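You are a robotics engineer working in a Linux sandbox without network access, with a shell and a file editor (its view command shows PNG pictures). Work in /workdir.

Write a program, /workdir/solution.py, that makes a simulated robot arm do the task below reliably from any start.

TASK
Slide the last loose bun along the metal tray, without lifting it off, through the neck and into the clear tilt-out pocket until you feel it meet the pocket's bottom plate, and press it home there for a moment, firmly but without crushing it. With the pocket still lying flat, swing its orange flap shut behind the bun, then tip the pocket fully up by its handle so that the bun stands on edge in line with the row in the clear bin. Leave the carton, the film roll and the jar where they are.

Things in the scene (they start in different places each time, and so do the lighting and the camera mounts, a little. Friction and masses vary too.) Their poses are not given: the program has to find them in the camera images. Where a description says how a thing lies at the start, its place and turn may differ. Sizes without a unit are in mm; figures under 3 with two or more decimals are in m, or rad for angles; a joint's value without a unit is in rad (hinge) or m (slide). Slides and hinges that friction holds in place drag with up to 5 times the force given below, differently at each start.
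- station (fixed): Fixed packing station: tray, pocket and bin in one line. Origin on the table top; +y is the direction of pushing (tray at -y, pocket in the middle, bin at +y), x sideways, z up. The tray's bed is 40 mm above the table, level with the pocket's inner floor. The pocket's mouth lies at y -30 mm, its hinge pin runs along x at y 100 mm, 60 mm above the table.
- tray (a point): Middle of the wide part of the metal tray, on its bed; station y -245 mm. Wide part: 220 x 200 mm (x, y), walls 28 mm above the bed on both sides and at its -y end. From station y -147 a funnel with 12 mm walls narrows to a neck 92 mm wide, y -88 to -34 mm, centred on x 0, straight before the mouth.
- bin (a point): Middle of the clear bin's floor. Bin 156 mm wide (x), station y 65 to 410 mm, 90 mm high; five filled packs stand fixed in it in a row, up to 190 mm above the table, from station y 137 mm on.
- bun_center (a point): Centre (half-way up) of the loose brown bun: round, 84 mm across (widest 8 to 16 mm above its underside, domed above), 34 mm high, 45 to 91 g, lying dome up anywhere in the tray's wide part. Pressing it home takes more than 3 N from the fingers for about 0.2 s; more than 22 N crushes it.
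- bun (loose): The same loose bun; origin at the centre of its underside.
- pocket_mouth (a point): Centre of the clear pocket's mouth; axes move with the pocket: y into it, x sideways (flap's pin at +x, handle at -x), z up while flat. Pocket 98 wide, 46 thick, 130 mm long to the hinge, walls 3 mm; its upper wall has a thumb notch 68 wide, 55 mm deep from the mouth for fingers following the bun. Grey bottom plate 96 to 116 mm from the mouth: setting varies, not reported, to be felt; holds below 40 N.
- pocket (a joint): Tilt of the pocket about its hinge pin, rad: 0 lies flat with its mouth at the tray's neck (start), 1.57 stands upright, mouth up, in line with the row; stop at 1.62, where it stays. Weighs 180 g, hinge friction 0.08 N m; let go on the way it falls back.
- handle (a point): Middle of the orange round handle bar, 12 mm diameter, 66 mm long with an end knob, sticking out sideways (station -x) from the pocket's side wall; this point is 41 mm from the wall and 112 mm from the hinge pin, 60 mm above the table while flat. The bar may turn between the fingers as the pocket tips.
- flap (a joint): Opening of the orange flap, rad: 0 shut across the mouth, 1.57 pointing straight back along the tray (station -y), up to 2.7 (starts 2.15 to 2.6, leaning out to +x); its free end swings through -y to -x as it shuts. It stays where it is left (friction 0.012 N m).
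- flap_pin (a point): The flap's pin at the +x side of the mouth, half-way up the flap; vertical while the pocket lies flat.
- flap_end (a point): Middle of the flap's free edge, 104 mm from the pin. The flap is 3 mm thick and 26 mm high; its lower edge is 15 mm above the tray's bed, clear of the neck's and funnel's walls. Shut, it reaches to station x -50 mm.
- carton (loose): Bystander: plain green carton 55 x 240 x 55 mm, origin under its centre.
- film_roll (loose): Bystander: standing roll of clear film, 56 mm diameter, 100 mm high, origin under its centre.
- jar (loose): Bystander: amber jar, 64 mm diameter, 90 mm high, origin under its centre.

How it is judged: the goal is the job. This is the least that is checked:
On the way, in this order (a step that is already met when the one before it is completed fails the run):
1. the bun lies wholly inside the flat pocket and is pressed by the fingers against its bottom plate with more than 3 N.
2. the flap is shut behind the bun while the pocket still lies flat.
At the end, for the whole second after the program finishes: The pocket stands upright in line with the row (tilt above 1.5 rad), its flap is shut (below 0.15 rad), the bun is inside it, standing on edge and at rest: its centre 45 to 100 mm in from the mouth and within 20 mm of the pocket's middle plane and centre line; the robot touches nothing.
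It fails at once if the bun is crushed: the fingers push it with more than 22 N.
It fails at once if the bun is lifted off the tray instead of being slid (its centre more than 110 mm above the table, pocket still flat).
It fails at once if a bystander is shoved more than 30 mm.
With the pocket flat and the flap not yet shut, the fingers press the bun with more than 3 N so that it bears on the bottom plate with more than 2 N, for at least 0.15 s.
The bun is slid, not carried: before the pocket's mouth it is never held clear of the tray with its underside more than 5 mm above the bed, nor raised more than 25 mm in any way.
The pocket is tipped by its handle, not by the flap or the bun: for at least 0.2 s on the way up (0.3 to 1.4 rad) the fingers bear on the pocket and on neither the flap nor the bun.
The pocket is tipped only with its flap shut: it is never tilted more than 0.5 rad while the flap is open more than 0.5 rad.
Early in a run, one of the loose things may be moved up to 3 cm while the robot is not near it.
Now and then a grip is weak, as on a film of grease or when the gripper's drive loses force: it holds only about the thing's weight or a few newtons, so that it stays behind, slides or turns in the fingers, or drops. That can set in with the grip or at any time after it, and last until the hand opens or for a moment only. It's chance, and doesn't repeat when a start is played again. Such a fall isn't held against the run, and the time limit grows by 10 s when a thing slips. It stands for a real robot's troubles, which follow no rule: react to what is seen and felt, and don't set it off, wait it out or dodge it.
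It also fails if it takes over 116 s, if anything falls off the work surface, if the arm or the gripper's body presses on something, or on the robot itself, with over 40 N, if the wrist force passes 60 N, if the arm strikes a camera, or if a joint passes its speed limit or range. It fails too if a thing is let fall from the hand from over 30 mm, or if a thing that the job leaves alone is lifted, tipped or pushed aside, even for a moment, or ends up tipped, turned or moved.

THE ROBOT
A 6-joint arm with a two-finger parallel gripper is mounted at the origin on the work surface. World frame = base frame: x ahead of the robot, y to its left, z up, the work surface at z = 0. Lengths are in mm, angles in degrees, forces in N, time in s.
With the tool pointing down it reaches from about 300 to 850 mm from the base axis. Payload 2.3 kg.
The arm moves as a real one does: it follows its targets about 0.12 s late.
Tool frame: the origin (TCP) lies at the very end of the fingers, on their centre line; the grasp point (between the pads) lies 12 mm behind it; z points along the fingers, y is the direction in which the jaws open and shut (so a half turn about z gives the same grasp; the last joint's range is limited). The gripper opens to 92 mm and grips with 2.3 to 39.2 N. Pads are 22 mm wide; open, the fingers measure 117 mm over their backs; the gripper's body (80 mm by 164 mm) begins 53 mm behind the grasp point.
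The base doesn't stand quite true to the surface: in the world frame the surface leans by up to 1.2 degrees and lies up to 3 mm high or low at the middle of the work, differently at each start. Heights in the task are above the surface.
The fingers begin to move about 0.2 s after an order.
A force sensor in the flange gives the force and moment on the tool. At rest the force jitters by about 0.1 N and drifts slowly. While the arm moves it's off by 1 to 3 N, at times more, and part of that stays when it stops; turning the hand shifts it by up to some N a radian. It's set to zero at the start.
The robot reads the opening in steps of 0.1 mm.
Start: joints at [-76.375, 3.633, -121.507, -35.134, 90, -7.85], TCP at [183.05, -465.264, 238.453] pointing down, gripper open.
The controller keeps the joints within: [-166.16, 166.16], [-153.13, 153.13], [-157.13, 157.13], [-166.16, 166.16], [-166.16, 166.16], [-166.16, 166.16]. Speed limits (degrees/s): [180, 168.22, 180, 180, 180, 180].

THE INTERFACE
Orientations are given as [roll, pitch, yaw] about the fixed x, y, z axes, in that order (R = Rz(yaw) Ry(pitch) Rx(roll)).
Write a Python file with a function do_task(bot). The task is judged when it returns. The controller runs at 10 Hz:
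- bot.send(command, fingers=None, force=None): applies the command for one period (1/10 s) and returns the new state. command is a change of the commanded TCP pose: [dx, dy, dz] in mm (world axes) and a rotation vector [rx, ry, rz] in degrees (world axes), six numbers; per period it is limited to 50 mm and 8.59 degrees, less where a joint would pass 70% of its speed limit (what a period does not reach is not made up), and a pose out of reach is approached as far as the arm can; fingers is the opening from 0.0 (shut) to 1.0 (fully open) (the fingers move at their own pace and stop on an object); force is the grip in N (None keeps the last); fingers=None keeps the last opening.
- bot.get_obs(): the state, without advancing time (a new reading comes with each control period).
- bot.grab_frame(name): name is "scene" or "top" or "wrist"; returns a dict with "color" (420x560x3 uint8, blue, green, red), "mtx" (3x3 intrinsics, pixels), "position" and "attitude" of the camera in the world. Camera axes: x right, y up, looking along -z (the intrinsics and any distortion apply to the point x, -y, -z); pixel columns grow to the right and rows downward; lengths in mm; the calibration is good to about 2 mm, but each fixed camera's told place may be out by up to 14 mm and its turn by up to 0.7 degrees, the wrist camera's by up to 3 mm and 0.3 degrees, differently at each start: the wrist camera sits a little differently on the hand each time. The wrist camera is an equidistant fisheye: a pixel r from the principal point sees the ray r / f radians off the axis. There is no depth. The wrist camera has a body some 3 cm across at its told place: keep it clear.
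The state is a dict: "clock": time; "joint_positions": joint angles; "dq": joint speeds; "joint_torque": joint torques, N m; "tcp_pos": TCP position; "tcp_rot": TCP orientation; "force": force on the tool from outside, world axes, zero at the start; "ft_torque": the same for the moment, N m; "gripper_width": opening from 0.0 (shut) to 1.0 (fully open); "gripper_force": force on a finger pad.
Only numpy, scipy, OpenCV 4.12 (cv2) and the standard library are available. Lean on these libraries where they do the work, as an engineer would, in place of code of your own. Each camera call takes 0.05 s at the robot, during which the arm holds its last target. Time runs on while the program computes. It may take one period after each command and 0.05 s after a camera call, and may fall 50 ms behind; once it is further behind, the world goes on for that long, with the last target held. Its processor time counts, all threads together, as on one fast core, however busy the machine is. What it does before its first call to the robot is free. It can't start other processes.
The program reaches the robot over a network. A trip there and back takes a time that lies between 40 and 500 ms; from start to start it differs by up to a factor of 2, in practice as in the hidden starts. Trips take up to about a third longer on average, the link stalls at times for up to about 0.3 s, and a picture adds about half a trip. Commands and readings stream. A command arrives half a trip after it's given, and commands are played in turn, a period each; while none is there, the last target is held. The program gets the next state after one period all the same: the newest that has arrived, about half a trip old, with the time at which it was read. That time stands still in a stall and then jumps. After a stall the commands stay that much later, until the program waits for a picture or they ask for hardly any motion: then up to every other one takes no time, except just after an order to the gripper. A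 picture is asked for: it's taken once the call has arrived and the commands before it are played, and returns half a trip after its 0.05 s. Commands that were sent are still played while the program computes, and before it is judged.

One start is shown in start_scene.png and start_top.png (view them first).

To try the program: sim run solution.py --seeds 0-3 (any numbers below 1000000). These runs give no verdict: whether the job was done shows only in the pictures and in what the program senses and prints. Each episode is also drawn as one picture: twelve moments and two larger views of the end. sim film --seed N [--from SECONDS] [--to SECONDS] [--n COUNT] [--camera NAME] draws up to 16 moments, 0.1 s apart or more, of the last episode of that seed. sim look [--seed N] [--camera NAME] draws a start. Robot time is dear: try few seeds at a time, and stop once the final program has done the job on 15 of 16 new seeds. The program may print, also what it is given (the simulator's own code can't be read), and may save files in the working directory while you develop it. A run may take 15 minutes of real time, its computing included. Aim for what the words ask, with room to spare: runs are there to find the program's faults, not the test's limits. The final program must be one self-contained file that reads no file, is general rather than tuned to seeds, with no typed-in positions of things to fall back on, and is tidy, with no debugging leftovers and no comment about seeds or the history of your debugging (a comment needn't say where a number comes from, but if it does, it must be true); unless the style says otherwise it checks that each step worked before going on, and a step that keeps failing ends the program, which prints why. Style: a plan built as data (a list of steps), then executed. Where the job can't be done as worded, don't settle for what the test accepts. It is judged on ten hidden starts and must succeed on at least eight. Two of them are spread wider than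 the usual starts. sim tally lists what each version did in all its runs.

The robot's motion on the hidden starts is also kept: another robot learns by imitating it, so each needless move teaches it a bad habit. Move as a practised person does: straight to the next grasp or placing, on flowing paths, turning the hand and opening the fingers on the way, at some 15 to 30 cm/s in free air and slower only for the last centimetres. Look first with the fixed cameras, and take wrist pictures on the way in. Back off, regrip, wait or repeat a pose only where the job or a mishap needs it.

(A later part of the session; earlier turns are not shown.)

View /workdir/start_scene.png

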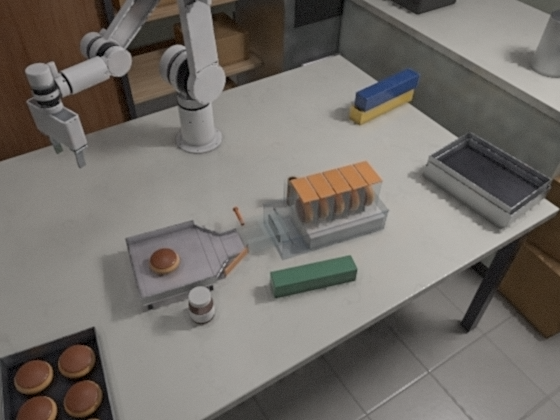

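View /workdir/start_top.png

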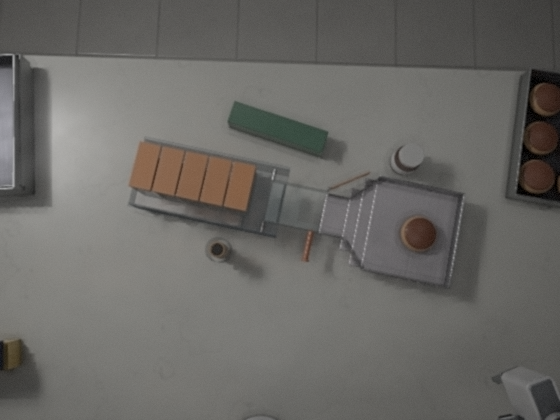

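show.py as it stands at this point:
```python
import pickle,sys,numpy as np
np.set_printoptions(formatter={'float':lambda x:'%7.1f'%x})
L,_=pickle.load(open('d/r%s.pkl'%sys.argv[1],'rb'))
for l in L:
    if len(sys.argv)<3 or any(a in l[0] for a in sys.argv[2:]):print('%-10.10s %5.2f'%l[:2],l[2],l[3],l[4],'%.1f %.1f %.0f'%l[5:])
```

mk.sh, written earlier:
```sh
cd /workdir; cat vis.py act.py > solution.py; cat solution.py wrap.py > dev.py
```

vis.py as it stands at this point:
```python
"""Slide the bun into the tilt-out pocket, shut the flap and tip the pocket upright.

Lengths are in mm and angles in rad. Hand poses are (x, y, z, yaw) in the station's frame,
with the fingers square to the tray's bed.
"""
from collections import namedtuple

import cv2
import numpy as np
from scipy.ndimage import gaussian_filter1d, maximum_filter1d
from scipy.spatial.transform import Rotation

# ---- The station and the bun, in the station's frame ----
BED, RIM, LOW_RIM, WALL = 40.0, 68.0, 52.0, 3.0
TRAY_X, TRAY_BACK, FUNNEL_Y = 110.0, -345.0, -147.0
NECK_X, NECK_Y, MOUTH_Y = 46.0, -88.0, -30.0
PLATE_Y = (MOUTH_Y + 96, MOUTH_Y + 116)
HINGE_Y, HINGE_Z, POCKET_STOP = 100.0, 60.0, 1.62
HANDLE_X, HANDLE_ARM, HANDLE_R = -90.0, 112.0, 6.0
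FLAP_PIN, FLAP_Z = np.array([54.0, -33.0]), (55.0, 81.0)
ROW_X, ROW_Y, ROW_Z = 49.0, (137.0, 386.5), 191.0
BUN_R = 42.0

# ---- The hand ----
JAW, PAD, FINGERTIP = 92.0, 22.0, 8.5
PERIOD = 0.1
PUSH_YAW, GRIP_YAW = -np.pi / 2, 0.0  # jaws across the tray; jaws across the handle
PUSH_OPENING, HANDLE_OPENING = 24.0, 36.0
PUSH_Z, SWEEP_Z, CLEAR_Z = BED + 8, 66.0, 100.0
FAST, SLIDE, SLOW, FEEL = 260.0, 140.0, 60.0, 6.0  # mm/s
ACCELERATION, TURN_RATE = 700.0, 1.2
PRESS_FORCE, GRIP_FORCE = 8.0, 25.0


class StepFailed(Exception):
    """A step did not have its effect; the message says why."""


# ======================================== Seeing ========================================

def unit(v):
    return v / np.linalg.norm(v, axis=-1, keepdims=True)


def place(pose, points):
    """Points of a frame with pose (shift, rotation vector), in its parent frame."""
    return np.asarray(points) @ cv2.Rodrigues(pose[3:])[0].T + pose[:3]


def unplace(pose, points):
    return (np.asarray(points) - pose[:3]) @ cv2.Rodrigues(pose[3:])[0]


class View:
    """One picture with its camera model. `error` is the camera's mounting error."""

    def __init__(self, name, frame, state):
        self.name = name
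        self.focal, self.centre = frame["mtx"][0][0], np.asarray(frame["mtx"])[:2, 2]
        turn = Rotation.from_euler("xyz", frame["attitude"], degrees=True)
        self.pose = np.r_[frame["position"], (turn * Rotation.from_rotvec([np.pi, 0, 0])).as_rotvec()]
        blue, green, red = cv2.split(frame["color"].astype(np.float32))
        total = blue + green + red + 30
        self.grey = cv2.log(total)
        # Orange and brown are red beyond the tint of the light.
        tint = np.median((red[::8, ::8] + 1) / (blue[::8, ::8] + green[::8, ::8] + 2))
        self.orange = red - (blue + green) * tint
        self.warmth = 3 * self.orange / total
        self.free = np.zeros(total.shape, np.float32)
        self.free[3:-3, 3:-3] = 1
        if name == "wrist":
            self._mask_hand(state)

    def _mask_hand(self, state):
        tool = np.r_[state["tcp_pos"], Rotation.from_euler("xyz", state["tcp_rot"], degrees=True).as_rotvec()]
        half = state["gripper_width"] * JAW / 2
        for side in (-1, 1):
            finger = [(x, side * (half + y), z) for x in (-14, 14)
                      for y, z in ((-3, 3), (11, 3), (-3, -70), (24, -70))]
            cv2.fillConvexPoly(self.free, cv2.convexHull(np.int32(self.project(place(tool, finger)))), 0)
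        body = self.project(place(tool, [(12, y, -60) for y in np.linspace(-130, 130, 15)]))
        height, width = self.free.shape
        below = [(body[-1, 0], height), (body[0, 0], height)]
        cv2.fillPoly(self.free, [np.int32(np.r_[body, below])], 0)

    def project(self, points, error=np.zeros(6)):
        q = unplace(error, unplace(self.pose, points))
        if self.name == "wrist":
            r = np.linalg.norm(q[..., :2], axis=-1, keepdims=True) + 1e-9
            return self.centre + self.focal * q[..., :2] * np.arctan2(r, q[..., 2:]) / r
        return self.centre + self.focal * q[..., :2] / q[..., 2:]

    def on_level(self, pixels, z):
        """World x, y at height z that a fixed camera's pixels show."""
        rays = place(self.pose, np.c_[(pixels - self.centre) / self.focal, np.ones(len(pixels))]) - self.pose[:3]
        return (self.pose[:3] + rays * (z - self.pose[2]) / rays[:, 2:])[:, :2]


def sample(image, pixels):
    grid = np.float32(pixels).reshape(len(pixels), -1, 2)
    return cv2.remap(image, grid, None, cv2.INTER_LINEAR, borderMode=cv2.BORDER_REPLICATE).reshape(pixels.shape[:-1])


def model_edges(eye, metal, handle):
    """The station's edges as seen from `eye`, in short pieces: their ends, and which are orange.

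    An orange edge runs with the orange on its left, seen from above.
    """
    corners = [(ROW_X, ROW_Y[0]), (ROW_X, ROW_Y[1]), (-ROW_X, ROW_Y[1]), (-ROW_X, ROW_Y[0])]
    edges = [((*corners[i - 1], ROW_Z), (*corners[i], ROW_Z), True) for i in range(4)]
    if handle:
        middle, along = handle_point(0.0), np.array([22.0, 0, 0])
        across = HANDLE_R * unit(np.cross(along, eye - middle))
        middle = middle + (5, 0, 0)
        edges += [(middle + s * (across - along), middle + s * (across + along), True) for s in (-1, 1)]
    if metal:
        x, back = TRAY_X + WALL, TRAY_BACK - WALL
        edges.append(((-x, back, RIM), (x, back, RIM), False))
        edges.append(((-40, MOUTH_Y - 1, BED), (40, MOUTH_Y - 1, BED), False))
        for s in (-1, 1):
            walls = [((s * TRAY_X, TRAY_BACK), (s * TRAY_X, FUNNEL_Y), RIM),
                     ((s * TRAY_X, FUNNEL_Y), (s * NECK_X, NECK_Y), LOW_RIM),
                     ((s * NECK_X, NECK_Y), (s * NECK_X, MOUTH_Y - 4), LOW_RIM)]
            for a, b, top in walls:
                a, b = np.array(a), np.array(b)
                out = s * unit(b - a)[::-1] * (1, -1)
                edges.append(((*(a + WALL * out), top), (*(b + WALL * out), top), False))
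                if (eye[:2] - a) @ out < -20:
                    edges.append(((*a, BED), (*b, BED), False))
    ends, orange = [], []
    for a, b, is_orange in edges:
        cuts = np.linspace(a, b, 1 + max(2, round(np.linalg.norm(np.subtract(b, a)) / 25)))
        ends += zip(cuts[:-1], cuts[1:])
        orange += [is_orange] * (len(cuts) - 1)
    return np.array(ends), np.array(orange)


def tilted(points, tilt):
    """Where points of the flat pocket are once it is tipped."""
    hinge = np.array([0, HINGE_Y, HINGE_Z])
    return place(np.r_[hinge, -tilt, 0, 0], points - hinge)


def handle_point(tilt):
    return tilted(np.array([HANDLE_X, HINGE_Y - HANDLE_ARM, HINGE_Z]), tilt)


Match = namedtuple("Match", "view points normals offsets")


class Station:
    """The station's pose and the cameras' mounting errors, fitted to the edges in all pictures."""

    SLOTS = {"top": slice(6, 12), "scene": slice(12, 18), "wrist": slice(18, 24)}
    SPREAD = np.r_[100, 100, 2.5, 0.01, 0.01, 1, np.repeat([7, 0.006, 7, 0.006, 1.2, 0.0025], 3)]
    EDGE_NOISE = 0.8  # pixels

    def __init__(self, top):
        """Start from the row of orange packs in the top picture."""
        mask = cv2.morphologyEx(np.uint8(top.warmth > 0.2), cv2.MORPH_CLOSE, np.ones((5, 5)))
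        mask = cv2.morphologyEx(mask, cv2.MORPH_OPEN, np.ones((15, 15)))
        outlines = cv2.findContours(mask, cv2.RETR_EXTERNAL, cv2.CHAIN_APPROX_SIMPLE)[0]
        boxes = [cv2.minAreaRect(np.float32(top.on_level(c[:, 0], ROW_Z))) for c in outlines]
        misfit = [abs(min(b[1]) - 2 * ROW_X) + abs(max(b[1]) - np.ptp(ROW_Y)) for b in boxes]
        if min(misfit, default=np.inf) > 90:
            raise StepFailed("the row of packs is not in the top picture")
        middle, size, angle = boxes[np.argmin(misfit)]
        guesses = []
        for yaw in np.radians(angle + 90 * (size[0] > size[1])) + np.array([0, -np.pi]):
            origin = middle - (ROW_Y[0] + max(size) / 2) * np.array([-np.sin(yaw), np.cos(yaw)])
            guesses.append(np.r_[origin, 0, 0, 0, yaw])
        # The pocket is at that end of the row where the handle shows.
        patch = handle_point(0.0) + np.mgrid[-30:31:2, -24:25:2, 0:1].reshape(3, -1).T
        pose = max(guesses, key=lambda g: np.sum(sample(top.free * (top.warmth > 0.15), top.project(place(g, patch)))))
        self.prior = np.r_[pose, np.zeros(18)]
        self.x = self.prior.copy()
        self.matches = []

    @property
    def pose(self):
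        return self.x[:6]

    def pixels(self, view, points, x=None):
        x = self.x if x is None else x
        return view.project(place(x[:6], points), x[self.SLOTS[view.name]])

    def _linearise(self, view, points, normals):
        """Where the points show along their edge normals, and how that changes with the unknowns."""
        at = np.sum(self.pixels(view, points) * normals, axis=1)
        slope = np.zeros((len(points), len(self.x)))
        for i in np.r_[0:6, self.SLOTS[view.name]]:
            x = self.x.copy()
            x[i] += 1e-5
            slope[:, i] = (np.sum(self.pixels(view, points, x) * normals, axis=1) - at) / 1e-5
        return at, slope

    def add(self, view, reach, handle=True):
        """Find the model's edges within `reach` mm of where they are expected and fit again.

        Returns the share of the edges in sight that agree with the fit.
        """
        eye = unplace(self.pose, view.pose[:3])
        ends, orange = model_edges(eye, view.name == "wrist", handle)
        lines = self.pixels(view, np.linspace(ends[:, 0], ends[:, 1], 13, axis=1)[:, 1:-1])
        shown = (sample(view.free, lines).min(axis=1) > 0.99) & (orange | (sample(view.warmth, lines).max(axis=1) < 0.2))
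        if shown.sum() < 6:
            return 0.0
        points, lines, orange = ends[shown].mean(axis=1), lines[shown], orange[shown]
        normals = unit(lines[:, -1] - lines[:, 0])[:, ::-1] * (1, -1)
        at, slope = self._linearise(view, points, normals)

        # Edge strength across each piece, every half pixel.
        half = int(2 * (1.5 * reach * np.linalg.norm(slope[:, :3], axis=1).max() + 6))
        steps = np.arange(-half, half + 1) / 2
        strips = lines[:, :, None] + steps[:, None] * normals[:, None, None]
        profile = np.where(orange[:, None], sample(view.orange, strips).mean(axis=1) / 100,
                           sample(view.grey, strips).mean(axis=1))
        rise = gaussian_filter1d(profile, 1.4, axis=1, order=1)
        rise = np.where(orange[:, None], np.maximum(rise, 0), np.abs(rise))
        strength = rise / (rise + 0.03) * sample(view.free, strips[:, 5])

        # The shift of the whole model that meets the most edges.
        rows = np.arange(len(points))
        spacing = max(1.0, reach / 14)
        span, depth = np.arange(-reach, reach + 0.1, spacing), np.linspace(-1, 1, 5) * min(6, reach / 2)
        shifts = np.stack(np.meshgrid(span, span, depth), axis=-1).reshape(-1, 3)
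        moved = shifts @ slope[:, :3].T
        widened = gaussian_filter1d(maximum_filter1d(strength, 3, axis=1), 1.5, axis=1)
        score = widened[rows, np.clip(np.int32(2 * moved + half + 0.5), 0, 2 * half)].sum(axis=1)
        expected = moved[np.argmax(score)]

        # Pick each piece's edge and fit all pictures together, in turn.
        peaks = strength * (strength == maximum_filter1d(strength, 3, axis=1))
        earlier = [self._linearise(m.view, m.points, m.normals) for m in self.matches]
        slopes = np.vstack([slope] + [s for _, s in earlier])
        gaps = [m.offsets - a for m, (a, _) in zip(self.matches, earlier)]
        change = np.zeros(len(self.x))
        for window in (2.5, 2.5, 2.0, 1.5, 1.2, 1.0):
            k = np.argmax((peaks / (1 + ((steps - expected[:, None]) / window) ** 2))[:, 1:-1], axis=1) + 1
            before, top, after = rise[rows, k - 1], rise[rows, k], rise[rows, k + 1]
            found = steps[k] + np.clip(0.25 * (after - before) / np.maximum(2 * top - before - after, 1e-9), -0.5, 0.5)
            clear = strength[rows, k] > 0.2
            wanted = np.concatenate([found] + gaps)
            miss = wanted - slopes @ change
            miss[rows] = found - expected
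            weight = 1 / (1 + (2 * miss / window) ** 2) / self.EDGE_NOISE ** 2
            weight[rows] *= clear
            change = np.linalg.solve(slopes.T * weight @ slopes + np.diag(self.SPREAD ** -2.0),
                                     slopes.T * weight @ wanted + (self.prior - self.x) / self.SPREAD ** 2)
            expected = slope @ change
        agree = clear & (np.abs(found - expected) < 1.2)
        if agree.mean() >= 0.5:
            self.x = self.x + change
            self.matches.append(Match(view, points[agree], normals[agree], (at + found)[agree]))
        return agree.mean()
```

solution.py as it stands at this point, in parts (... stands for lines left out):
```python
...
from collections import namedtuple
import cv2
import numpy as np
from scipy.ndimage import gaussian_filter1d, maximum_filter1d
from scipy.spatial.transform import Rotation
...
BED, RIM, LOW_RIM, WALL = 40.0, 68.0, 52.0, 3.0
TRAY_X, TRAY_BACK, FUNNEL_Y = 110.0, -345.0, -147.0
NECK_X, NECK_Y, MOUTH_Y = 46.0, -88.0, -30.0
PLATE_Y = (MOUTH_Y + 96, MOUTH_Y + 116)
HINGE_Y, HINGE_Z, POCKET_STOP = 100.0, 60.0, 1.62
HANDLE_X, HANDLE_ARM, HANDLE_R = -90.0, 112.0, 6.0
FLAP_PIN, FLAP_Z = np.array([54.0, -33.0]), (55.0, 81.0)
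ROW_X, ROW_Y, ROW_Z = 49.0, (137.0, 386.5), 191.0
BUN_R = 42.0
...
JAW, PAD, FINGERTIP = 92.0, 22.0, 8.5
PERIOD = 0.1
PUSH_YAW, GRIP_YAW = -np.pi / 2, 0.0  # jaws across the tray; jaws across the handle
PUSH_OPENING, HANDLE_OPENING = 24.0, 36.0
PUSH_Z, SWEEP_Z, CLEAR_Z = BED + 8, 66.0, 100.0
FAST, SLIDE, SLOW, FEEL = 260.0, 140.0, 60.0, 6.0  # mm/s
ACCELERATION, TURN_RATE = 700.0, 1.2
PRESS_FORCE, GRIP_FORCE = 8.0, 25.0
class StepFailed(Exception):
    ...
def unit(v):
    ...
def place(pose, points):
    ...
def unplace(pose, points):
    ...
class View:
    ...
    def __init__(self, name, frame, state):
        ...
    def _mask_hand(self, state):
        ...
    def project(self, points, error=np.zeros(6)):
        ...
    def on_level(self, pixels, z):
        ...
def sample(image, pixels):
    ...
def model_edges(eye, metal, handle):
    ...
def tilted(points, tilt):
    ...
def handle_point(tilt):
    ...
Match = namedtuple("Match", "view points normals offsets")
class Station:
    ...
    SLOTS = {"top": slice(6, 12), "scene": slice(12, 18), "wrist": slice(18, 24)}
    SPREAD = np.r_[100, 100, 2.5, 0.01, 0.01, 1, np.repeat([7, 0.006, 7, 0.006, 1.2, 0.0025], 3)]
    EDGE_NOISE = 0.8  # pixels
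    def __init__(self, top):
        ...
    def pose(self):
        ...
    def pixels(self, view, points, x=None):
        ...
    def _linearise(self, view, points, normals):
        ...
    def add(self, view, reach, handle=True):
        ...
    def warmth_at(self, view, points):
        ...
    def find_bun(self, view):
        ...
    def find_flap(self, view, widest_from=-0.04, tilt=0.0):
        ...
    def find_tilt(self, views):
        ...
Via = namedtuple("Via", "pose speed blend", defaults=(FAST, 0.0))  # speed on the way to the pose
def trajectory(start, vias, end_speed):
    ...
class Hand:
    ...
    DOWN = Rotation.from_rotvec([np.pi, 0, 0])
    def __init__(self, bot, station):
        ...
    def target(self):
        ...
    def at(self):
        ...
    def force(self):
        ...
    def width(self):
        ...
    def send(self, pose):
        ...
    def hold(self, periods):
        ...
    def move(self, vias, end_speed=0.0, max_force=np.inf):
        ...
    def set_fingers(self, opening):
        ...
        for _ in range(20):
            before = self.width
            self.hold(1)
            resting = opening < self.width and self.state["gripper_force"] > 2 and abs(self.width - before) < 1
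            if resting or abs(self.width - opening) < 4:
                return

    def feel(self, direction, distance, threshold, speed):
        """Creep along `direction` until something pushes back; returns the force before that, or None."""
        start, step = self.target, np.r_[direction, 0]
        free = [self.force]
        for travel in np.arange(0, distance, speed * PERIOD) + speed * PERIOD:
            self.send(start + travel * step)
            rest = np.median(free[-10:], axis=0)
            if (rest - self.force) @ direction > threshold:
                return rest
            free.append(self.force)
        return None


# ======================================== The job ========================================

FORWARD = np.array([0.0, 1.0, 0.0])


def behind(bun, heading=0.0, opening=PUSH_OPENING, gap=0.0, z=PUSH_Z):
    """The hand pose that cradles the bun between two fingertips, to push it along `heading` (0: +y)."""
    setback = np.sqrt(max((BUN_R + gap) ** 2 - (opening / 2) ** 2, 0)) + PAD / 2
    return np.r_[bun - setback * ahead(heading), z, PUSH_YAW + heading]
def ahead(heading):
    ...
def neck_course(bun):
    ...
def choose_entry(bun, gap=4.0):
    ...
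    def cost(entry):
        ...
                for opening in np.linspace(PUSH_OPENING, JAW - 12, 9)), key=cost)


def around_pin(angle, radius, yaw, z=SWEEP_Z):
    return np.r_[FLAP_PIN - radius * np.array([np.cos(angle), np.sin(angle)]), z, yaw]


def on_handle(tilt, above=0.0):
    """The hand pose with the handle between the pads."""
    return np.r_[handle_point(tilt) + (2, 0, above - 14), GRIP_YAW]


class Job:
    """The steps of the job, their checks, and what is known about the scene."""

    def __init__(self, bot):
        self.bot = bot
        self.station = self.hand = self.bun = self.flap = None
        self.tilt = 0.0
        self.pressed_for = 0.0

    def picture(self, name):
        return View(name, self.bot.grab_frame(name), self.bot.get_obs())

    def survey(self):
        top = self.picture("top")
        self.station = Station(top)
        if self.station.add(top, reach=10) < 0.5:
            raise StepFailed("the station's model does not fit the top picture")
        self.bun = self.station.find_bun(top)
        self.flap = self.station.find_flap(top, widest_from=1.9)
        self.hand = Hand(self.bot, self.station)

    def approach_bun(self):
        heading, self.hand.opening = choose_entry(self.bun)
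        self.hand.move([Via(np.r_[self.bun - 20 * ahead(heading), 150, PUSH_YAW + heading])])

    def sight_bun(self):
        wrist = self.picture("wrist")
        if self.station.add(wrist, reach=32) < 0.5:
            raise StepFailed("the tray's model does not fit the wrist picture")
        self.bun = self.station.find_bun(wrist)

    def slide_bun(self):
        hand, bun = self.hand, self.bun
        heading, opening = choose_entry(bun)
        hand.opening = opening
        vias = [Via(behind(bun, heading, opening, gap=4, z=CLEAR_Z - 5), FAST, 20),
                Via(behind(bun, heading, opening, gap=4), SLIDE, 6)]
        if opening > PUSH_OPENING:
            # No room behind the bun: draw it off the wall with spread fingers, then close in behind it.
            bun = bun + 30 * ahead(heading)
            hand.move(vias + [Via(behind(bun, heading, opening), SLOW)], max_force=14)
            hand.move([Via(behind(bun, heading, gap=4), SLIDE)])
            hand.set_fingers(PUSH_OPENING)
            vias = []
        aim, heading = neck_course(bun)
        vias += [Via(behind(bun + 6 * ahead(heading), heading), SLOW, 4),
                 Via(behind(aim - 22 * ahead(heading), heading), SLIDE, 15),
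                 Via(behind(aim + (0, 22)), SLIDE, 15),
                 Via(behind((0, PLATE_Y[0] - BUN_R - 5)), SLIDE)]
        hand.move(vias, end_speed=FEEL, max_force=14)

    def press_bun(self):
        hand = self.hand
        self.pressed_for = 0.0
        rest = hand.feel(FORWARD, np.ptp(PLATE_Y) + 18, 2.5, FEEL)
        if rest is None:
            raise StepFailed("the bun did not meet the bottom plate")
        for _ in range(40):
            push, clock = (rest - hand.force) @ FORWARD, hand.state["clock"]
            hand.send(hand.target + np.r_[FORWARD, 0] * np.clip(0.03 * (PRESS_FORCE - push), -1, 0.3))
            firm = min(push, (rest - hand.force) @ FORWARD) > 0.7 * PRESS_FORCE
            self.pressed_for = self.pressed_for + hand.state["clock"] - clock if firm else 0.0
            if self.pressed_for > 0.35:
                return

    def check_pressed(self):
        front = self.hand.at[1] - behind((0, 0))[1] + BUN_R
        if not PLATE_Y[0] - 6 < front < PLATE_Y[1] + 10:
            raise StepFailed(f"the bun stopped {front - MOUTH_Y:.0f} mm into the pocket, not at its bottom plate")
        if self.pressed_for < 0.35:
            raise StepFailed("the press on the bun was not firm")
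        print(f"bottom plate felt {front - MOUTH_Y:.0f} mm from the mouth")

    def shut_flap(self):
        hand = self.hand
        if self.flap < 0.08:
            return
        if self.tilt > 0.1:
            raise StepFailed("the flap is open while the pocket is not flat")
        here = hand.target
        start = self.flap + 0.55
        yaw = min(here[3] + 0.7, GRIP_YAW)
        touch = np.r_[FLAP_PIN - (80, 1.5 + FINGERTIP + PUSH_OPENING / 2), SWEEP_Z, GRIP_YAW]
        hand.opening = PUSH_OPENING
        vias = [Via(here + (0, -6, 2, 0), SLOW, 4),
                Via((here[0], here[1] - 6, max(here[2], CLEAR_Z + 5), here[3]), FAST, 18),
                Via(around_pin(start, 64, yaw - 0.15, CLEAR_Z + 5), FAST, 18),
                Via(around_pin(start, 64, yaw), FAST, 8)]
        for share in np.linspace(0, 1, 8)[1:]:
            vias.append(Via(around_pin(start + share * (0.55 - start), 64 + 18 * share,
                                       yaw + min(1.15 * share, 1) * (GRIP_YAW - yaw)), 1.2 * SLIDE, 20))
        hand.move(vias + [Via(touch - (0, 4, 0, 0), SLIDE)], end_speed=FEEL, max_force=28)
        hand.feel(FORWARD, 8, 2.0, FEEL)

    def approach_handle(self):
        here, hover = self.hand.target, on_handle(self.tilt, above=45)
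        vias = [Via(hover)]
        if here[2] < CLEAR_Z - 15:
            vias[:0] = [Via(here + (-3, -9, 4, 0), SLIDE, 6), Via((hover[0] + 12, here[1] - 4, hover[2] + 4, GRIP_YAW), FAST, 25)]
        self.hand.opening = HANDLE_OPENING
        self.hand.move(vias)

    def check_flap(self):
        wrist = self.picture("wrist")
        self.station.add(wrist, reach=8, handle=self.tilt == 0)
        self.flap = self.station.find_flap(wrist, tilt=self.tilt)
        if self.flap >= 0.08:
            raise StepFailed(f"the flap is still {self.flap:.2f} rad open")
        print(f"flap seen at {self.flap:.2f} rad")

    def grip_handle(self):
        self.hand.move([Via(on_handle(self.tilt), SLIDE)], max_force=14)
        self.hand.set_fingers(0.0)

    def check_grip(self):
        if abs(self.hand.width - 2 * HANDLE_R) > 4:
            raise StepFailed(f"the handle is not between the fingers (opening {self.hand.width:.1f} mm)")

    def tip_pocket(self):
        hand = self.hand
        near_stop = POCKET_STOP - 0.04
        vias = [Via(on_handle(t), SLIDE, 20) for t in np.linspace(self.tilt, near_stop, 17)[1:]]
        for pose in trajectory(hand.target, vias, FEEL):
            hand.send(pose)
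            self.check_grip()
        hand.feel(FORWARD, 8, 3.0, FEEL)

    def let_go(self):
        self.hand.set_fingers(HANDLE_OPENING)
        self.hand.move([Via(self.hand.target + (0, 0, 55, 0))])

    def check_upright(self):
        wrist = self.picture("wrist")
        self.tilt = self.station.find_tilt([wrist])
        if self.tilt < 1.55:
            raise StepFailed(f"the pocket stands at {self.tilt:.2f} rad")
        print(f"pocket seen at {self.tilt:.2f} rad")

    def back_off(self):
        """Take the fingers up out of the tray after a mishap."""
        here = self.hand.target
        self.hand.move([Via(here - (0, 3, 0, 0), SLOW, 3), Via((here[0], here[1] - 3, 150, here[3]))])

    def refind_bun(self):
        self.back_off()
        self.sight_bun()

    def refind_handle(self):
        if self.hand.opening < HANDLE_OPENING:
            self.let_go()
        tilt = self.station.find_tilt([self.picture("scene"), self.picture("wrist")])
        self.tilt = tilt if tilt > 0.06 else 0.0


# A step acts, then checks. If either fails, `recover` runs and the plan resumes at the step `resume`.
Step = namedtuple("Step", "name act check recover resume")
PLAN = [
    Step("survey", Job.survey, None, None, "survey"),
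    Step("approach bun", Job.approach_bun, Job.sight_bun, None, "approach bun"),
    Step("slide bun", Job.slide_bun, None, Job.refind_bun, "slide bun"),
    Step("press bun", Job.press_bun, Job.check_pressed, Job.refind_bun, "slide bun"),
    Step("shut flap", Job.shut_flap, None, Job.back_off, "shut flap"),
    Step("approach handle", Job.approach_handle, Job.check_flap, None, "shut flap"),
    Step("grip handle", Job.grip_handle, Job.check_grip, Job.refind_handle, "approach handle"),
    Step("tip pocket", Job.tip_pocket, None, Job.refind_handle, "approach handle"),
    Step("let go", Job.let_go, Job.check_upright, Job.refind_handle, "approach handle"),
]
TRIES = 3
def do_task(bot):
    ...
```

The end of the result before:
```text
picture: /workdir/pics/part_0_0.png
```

```bash
cd /workdir; python3 - <<'E'
import re
s=open('act.py').read()
def between(a,b,new):
    global s
    i=s.index(a);j=s.index(b,i);s=s[:i]+new+s[j:]
def rep(a,b):
    global s
    assert a in s,a
    s=s.replace(a,b)
between("    def feel(self","\n\n# ======================================== The job",'''    def press(self, direction, distance, force, duration):
        """Creep along `direction` until something pushes back, then lean on it for `duration`.

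        The arm gives like a spring, so keeping the target at most MAX_LEAD ahead of the newest
        reading bounds the force however late that reading is. Returns whether the press held.
        """
        start, travel, since = self.target, 0.0, None
        free = [self.force @ direction]
        for _ in range(150):
            before, clock = self.at, self.state["clock"]
            push = np.median(free[-15:]) - self.force @ direction
            if push < TOUCH_FORCE:
                travel += FEEL * PERIOD
            else:
                travel += GIVE * (force - push)
            travel = min(travel, max((self.at - start[:3]) @ direction, 0) + MAX_LEAD)
            if travel > distance:
                break
            self.send(start + travel * np.r_[direction, 0])
            if self.state["clock"] == clock:
                continue
            push = np.median(free[-15:]) - self.force @ direction
            moving = (self.at - before) @ direction > FEEL * (self.state["clock"] - clock)
            if moving or push < TOUCH_FORCE:
                free.append(self.force @ direction)
            if moving or push < 0.7 * force:
                since = None
            elif since is None:
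                since = self.state["clock"]
            if since is not None and self.state["clock"] - since >= duration:
                return True
        return False
''')
between("    def press_bun","    def check_pressed",'''    def press_bun(self):
        if not self.hand.press(FORWARD, np.ptp(PLATE_Y) + 18, PRESS_FORCE, duration=0.3):
            raise StepFailed("the bun was not felt to bear on the bottom plate")

''')
rep('''        if self.pressed_for < 0.35:
            raise StepFailed("the press on the bun was not firm")
''','')
rep("        self.pressed_for = 0.0\n","")
rep("        hand.feel(FORWARD, 8, 2.0, FEEL)\n","        hand.press(FORWARD, 12, STOP_FORCE, duration=0)\n")
rep("touch - (0, 4, 0, 0)","touch - (0, 3, 0, 0)")
rep("min(1.15 * share, 1)","min(1.3 * share, 1)")
rep("PLATE_Y[0] - BUN_R - 5)), SLIDE)","PLATE_Y[0] - BUN_R - 5)), 0.8 * SLIDE)")
between("def on_handle","\n\nclass Job",'''def on_handle(tilt, above=0.0):
    """The hand pose with the handle deep between the pads, or so much above that."""
    return np.r_[handle_point(tilt) + (2, 0, above - 19), GRIP_YAW]
''')
rep("above=45","above=50")
rep("if here[2] < CLEAR_Z - 15:","if here[0] > hover[0] + 25:  # still against the flap")
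between("    def check_grip","    def let_go",'''    def check_grip(self):
        if not HANDLE_R < self.hand.width < 4 * HANDLE_R:
            raise StepFailed(f"the handle is not between the fingers (opening {self.hand.width:.1f} mm)")

    def tip_pocket(self):
        hand = self.hand
        # The turning bar rolls down the pad that pushes it, so the hand rises by that much more.
        vias = [Via(on_handle(t, above=HANDLE_R * (t - self.tilt)), TIP, 20)
                for t in np.linspace(self.tilt, max(self.tilt, POCKET_STOP - 0.03), 17)[1:]]
        given = np.zeros(3)
        for pose in trajectory(hand.target, vias, FEEL):
            # Give way to any strain across the arc.
            spoke = unit((hand.at + (0, 0, 14) - (0, HINGE_Y, HINGE_Z)) * (0, 1, 1))
            strain = hand.force - self.unloaded
            given = np.clip(given + GIVE * (spoke * (strain @ spoke) + (strain[0] / 2, 0, 0)), -5, 5)
            hand.send(pose + np.r_[given, 0])
            self.check_grip()
        hand.press(FORWARD, 12, STOP_FORCE, duration=0)
        self.check_grip()

''')
rep('''    def grip_handle(self):
''','''    def grip_handle(self):
        self.unloaded = self.hand.force
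''')
rep("self.bun = self.flap = None","self.bun = self.flap = self.unloaded = None")
rep('''        if self.hand.opening < HANDLE_OPENING:
            self.let_go()
''','''        self.hand.set_fingers(HANDLE_OPENING)
''')
open('act.py','w').write(s)
s=open('vis.py').read()
rep("FAST, SLIDE, SLOW, FEEL = 260.0, 140.0, 60.0, 6.0","FAST, SLIDE, TIP, SLOW, FEEL = 260.0, 140.0, 100.0, 60.0, 7.0")
rep("PRESS_FORCE, GRIP_FORCE = 8.0, 25.0\n","TOUCH_FORCE, STOP_FORCE, PRESS_FORCE, GRIP_FORCE = 2.0, 4.0, 8.5, 16.0\nGIVE, MAX_LEAD = 0.025, 3.0  # mm per N and period; mm\n")
open('vis.py','w').write(s)
E
cat > summ.py <<'E'
import pickle,sys,numpy as np,re
for n in re.findall(r'log (\d+)',open('out.txt').read()):
    L,_=pickle.load(open('d/r%s.pkl'%n,'rb'));S=np.array([l[0] for l in L]);F=np.array([l[4] for l in L]);T=np.array([l[1] for l in L])
    try:
        i=np.where(S=='press bun')[0];b=np.median(F[i[0]-3:i[0]+6,1]);j=np.arange(i[0],i[-1]+7);p=b-F[j,1]
        s=np.where(S=='slide bun')[0]
        k=np.where(S=='grip handle')[0];f=np.where(S=='shut flap')[0][-1]
        print(n,'slide %.1f'%np.linalg.norm(F[s]-F[s[0]],axis=1).max(),'press %.1f N, >4N for %.1fs'%(p.max(),np.ptp(T[j][p>4])),'flap %.1f'%(F[k[0],1]-F[f-6:f+7,1]).max(),'tip %.1f'%np.linalg.norm(F[k[0]:]-F[k[0]],axis=1).max(),'flap y %.1f'%max(l[3][1] for l in L[f-3:f+6]))
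    except Exception as e:print(n,e)
E
sh mk.sh; sim run dev.py --seeds 0-3 | tee out.txt; python3 summ.py; python3 show.py 43636 | tail -75
```

```text
seed 0: ran (23.14 s)
  peaks (forces smoothed over 0.04 s; joint_speed as a share of its limit): {'wrist_N': 17.89, 'joint_speed': 0.43}
  printed:
      0.3 approach bun [  -3. -185.] 2.16 0.0 [ 522.4 -288.    38.   577.4  -44.1   40.5] [  0.55  -0.06 -12.7 ]
      2.7 slide bun [  -4. -184.] 2.16 0.0 [ 518.9 -283.6   39.4  573.2  -39.6   40.3] [  0.22   0.19 -12.54]
    bottom plate felt 113 mm from the mouth
    flap seen at 0.00 rad
     15.0 grip handle [  -4. -184.] 0.0 0.0 [ 519.8 -285.7   39.3  574.2  -41.7   42.3] [  0.72   0.42 -12.58]
    pocket seen at 1.62 rad
    done
    log 43636
seed 1: ran (25.15 s)
  peaks (forces smoothed over 0.04 s; joint_speed as a share of its limit): {'wrist_N': 29.45, 'joint_speed': 0.4}
  printed:
      0.3 approach bun [ -20. -222.] 2.49 0.0 [ 583.  -267.4   37.5  534.   -22.3   39.5] [ 0.45  0.03 11.3 ]
      2.9 slide bun [ -18. -233.] 2.49 0.0 [ 590.2 -270.5   39.8  539.6  -25.7   40.6] [ 0.18  0.15 11.67]
    bottom plate felt 101 mm from the mouth
    flap seen at 0.06 rad
     13.4 grip handle [ -18. -233.] 0.06 0.0 [ 595.3 -274.1   40.1  544.8  -29.3   41.1] [ 0.19  0.39 11.64]
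    'grip handle' failed: the handle is not between the fingers (opening 2.9 mm)
    flap seen at 0.07 rad
     17.7 grip handle [ -18. -233.] 0.07 0.0 [ 594.2 -275.    39.8  543.6  -30.2   41.2] [ 0.3   0.14 11.7 ]
    'grip handle' failed: the handle is not between the fingers (opening 1.2 mm)
    flap seen at 0.06 rad
     22.1 grip handle [ -18. -233.] 0.06 0.0 [ 594.2 -275.1   39.9  543.5  -30.3   41.4] [ 0.33  0.22 11.7 ]
    'grip handle' failed: the handle is not between the fingers (opening 4.0 mm)
    stopping at 'grip handle': it failed 3 times
    log 42878
seed 2: ran (21.41 s)
  peaks (forces smoothed over 0.04 s; joint_speed as a share of its limit): {'wrist_N': 55.57, 'joint_speed': 0.42}
  printed:
      0.3 approach bun [  12. -183.] 2.33 0.0 [ 532.  -352.2   38.2  577.6 -106.4   40.8] [  0.6   -0.15 -10.5 ]
      2.6 slide bun [  10. -192.] 2.33 0.0 [ 527.6 -339.    34.7  572.6  -93.1   39.2] [  1.05   0.09 -10.37]
    bottom plate felt 96 mm from the mouth
    'approach handle' failed: the flap is still 0.11 rad open
    flap seen at -0.04 rad
     15.4 grip handle [  10. -192.] -0.04 0.0 [ 531.7 -344.6   33.7  576.   -98.6   39.4] [  1.38   0.77 -10.21]
    'grip handle' failed: the fingers met something at [-88. -11.  87.]
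    'approach handle' failed: the flap is not in the wrist picture
    'approach handle' failed: the flap is not in the wrist picture
    stopping at 'approach handle': it failed 3 times
    log 42264
seed 3: ran (21.53 s)
  peaks (forces smoothed over 0.04 s; joint_speed as a share of its limit): {'wrist_N': 14.76, 'joint_speed': 0.43}
  printed:
      0.2 approach bun [  42. -254.] 2.2 0.0 [ 565.1 -200.6   38.8  555.9   49.2   40.1] [ 0.3  -0.02  2.11]
      2.9 slide bun [  37. -252.] 2.2 0.0 [ 567.4 -189.3   37.   557.2   60.5   39.3] [ 0.55 -0.45  2.34]
    bottom plate felt 99 mm from the mouth
    flap seen at 0.02 rad
     13.3 grip handle [  37. -252.] 0.02 0.0 [ 567.5 -188.1   37.1  557.3   61.7   39.4] [ 0.53 -0.41  2.33]
    pocket seen at 1.63 rad
    done
    log 41463
seed 0 drawn, picture: /workdir/pics/film_15_0.png
seed 1 drawn, picture: /workdir/pics/film_15_1.png
seed 2 drawn, picture: /workdir/pics/film_15_2.png
seed 3 drawn, picture: /workdir/pics/film_15_3.png
4 run
43636 slide 1.3 press 9.4 N, >4N for 1.0s flap 8.6 tip 18.3 flap y -57.8
42878 slide 1.9 press 10.4 N, >4N for 0.9s flap 26.0 tip 19.6 flap y -64.0
42264 slide 1.8 press 9.7 N, >4N for 0.9s flap -25.6 tip 23.5 flap y -60.2
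41463 slide 1.3 press 9.0 N, >4N for 0.8s flap 8.1 tip 15.7 flap y -54.5
shut flap  13.43 [  -26.0   -55.9    66.0] [  -23.4   -62.3    67.2] [   -6.6    -3.1     0.2] 23.9 0.2 -12
shut flap  13.53 [  -26.0   -55.2    66.0] [  -25.1   -58.4    66.9] [   -6.1    -4.1     0.1] 23.9 0.6 -12
shut flap  13.63 [  -26.0   -55.0    66.0] [  -25.0   -58.2    67.1] [   -6.8    -7.2    -0.6] 23.9 1.7 -13
approach h 13.73 [  -26.9   -57.8    67.2] [  -25.1   -58.1    67.1] [   -6.1    -8.9    -0.7] 23.9 2.6 -13
approach h 13.84 [  -31.0   -63.2    70.9] [  -25.1   -57.9    67.1] [   -5.4   -11.6    -1.1] 23.9 3.9 -13
approach h 13.93 [  -41.3   -62.7    76.5] [  -25.1   -57.8    67.1] [   -5.4   -12.3    -0.6] 23.9 4.4 -13
approach h 14.02 [  -57.3   -60.9    85.0] [  -25.2   -57.8    67.1] [   -3.9   -11.8    -1.0] 23.9 4.1 -13
approach h 14.14 [  -71.8   -53.9    91.5] [  -26.9   -59.2    68.6] [   -6.0    -3.1    -0.8] 25.5 0.1 -12
approach h 14.21 [  -80.7   -39.9    93.3] [  -30.5   -61.9    70.9] [   -2.6    -7.6    -2.2] 31.9 1.9 -13
approach h 14.32 [  -84.8   -24.4    92.1] [  -41.8   -63.1    77.4] [   -2.2    -8.4    -1.8] 35.6 2.3 -13
approach h 14.43 [  -87.2   -15.1    91.3] [  -59.9   -59.8    86.5] [   -6.5    -3.6    -1.1] 36.0 0.0 -13
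approach h 14.53 [  -88.0   -12.0    91.0] [  -73.6   -51.5    92.9] [   -6.7    -3.8     0.5] 36.0 0.0 -13
grip handl 15.09 [  -89.6    -9.9    85.8] [  -89.6    -9.9    88.4] [   -6.7    -3.7     0.1] 36.0 0.0 -13
grip handl 15.18 [  -89.3   -10.3    77.3] [  -89.5    -9.9    88.8] [   -6.8    -3.7     0.0] 36.0 0.0 -13
grip handl 15.24 [  -88.8   -10.9    64.8] [  -89.5    -9.9    89.0] [   -6.4    -3.7     0.0] 36.0 0.0 -13
grip handl 15.38 [  -88.4   -11.5    52.4] [  -89.5    -9.9    88.1] [   -7.0    -4.3    -0.1] 36.0 0.0 -13
grip handl 15.48 [  -88.1   -11.9    43.9] [  -88.1   -10.5    84.6] [   -7.3    -3.7     1.0] 36.0 0.0 -13
grip handl 15.58 [  -88.0   -12.0    41.0] [  -87.2   -10.9    75.1] [   -6.0    -3.9     0.4] 36.0 0.0 -13
grip handl 15.64 [  -88.0   -12.0    41.0] [  -87.4   -11.3    67.4] [   -5.3    -3.5    -0.2] 36.0 0.0 -13
grip handl 15.78 [  -88.0   -12.0    41.0] [  -88.8   -12.1    48.4] [   -6.3    -3.1    -0.4] 36.0 0.0 -13
grip handl 15.88 [  -88.0   -12.0    41.0] [  -89.7   -12.4    40.9] [   -6.7    -3.3    -0.2] 36.0 0.0 -13
grip handl 15.97 [  -88.0   -12.0    41.0] [  -89.2   -12.5    39.7] [   -6.9    -2.8    -0.1] 36.0 0.0 -13
grip handl 16.07 [  -88.0   -12.0    41.0] [  -88.1   -12.5    41.5] [   -6.6    -3.4     0.2] 34.5 0.0 -13
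grip handl 16.19 [  -88.0   -12.0    41.0] [  -87.6   -12.4    42.5] [   -6.4    -3.3    -0.2] 21.8 0.0 -13
grip handl 16.29 [  -88.0   -12.0    41.0] [  -87.6   -13.0    42.5] [   -7.6    -5.9    -0.4] 11.6 16.0 -13
grip handl 16.39 [  -88.0   -12.0    41.0] [  -87.6   -13.0    42.4] [   -8.6    -7.3     2.7] 11.6 16.0 -13
tip pocket 16.47 [  -88.0   -11.9    44.4] [  -87.6   -13.0    42.3] [  -11.2    -8.0     5.8] 11.6 16.0 -13
tip pocket 16.57 [  -88.1   -11.4    53.6] [  -87.6   -13.0    42.3] [  -12.1    -7.8     7.3] 11.6 16.0 -13
tip pocket 16.69 [  -88.1   -10.1    63.3] [  -87.6   -13.0    42.3] [  -12.4    -7.9     7.1] 11.6 16.0 -13
tip pocket 16.77 [  -88.2    -8.1    72.9] [  -87.7   -13.0    42.5] [   -3.0    -7.6    -4.4] 11.6 16.0 -13
tip pocket 16.88 [  -88.2    -5.2    82.4] [  -87.9   -12.9    46.9] [    1.4    -7.2    -5.5] 11.6 16.0 -13
tip pocket 16.99 [  -88.1    -1.7    91.5] [  -87.9   -12.1    57.1] [   -1.5    -4.6    -5.7] 11.6 16.0 -13
tip pocket 17.07 [  -88.0     2.7   100.4] [  -87.9   -10.9    65.1] [   -2.7    -4.1    -5.7] 11.6 16.0 -13
tip pocket 17.19 [  -88.0     7.8   108.8] [  -87.9    -7.9    77.4] [   -3.1    -3.6    -6.1] 11.6 16.0 -13
tip pocket 17.29 [  -87.9    13.6   116.8] [  -88.0    -4.8    86.6] [   -4.0    -4.6    -5.9] 11.6 16.0 -13
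tip pocket 17.39 [  -87.9    20.0   124.3] [  -88.0    -1.0    95.4] [   -4.4    -5.9    -5.4] 11.6 16.0 -13
tip pocket 17.48 [  -87.8    27.0   131.3] [  -88.1     3.1   103.3] [   -5.9    -6.3    -5.6] 11.6 16.0 -13
tip pocket 17.57 [  -87.8    34.6   137.7] [  -88.1     7.1   109.8] [   -6.8    -6.0    -5.7] 11.6 16.0 -13
tip pocket 17.69 [  -87.8    42.6   143.4] [  -88.2    13.8   119.2] [   -9.2    -8.6    -2.5] 11.6 16.0 -13
tip pocket 17.77 [  -87.9    51.1   148.5] [  -88.3    19.0   125.3] [  -10.5    -9.7    -1.4] 11.6 16.0 -13
tip pocket 17.88 [  -87.9    59.9   152.8] [  -88.3    26.5   132.7] [  -12.6   -11.3     0.8] 11.6 15.9 -13
tip pocket 17.97 [  -88.0    69.0   156.5] [  -88.3    32.6   137.9] [  -15.7   -12.7     4.4] 11.6 15.9 -13
tip pocket 18.07 [  -88.1    78.3   159.4] [  -88.4    40.4   143.6] [  -19.8   -13.8     7.9] 11.6 15.9 -13
tip pocket 18.18 [  -88.3    87.9   161.6] [  -88.3    50.3   149.5] [  -18.9   -13.6     6.5] 11.6 15.9 -13
tip pocket 18.27 [  -88.4    97.1   162.9] [  -88.2    58.8   153.5] [  -16.6   -11.2     5.8] 11.6 15.9 -13
tip pocket 18.38 [  -88.5   101.2   163.4] [  -88.2    68.3   157.0] [  -16.4   -10.1     6.5] 11.6 15.9 -13
tip pocket 18.44 [  -88.5   101.9   163.4] [  -88.2    74.7   159.0] [  -15.9    -9.6     5.3] 11.6 15.9 -13
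tip pocket 18.58 [  -88.5   102.6   163.4] [  -88.5    88.3   162.1] [   -4.5    -6.7    -7.7] 11.6 16.0 -13
tip pocket 18.68 [  -88.5   103.3   163.4] [  -88.6    95.6   162.9] [   -4.9    -6.6    -7.7] 11.6 16.0 -13
tip pocket 18.77 [  -88.5   104.0   163.4] [  -88.6    99.7   163.2] [   -4.8    -7.4    -7.9] 11.6 16.0 -13
tip pocket 18.88 [  -88.5   104.2   163.4] [  -88.6   100.8   163.2] [   -2.4    -7.5   -10.1] 11.6 16.0 -13
tip pocket 18.99 [  -88.5   104.2   163.4] [  -88.6   101.5   163.3] [   -2.1    -7.7   -10.7] 11.6 16.0 -13
tip pocket 19.08 [  -88.5   104.5   163.4] [  -88.6   102.1   163.3] [   -2.8    -7.5   -10.0] 11.6 16.0 -13
tip pocket 19.19 [  -88.5   105.1   163.4] [  -88.6   102.7   163.3] [   -3.3    -7.1    -9.8] 11.6 16.0 -13
tip pocket 19.28 [  -88.5   105.7   163.4] [  -88.6   103.0   163.3] [   -2.4    -7.2   -11.2] 11.6 16.0 -13
tip pocket 19.38 [  -88.5   106.0   163.4] [  -88.6   103.1   163.3] [   -2.4    -7.2   -11.1] 11.6 16.0 -13
tip pocket 19.48 [  -88.5   106.1   163.4] [  -88.7   103.4   163.3] [   -2.3    -7.4   -11.6] 11.6 16.0 -13
tip pocket 19.59 [  -88.5   106.4   163.4] [  -88.7   104.1   163.3] [   -2.3    -7.0   -10.9] 11.6 16.0 -13
tip pocket 19.69 [  -88.5   107.1   163.4] [  -88.7   104.6   163.3] [   -2.7    -7.2   -10.1] 11.6 16.0 -13
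tip pocket 19.78 [  -88.5   107.6   163.4] [  -88.6   104.8   163.3] [   -3.2    -8.2    -9.5] 11.6 16.0 -13
tip pocket 19.88 [  -88.5   107.8   163.4] [  -88.6   104.8   163.3] [   -3.9    -9.4    -8.8] 11.6 16.0 -13
tip pocket 19.99 [  -88.5   107.8   163.4] [  -88.6   104.9   163.3] [   -5.3   -11.6    -7.1] 11.6 16.0 -13
let go     20.09 [  -88.5   107.8   163.4] [  -88.6   104.9   163.3] [   -7.9   -14.3    -4.8] 11.6 16.0 -13
let go     20.19 [  -88.5   107.8   163.4] [  -88.6   104.9   163.3] [   -8.9   -15.9    -3.6] 11.6 16.0 -13
let go     20.27 [  -88.5   107.8   163.4] [  -88.6   104.9   163.3] [   -9.4   -16.2    -3.6] 11.6 16.0 -13
let go     20.38 [  -88.5   107.8   163.4] [  -88.6   104.9   163.3] [   -9.4   -16.5    -3.5] 11.6 16.0 -13
let go     20.48 [  -88.5   107.8   163.4] [  -88.6   105.2   163.4] [   -7.6   -10.1    -3.6] 12.7 3.3 -13
let go     20.58 [  -88.5   107.8   163.4] [  -88.1   107.8   164.5] [   -6.3    -3.2     0.3] 22.7 0.0 -13
let go     20.68 [  -88.5   107.8   163.4] [  -87.6   108.2   165.1] [   -6.3    -3.5    -0.3] 33.1 0.0 -13
let go     20.77 [  -88.5   107.8   166.5] [  -87.6   108.2   165.1] [   -6.5    -3.5    -0.3] 35.7 0.0 -13
let go     20.89 [  -88.5   107.8   175.6] [  -87.6   108.1   165.1] [   -6.5    -3.8    -0.2] 36.0 0.0 -13
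let go     20.99 [  -88.5   107.8   190.9] [  -87.6   108.0   165.0] [   -6.5    -3.5    -0.2] 36.0 0.0 -13
let go     21.07 [  -88.5   107.8   206.2] [  -87.6   108.0   165.1] [   -6.4    -3.5    -0.0] 36.0 0.0 -13
let go     21.18 [  -88.5   107.8   215.3] [  -89.1   107.6   167.4] [   -6.9    -3.4    -0.5] 36.0 0.0 -13
let go     21.26 [  -88.5   107.8   218.4] [  -89.4   107.6   174.2] [   -6.0    -3.4    -0.7] 36.0 0.0 -13
```

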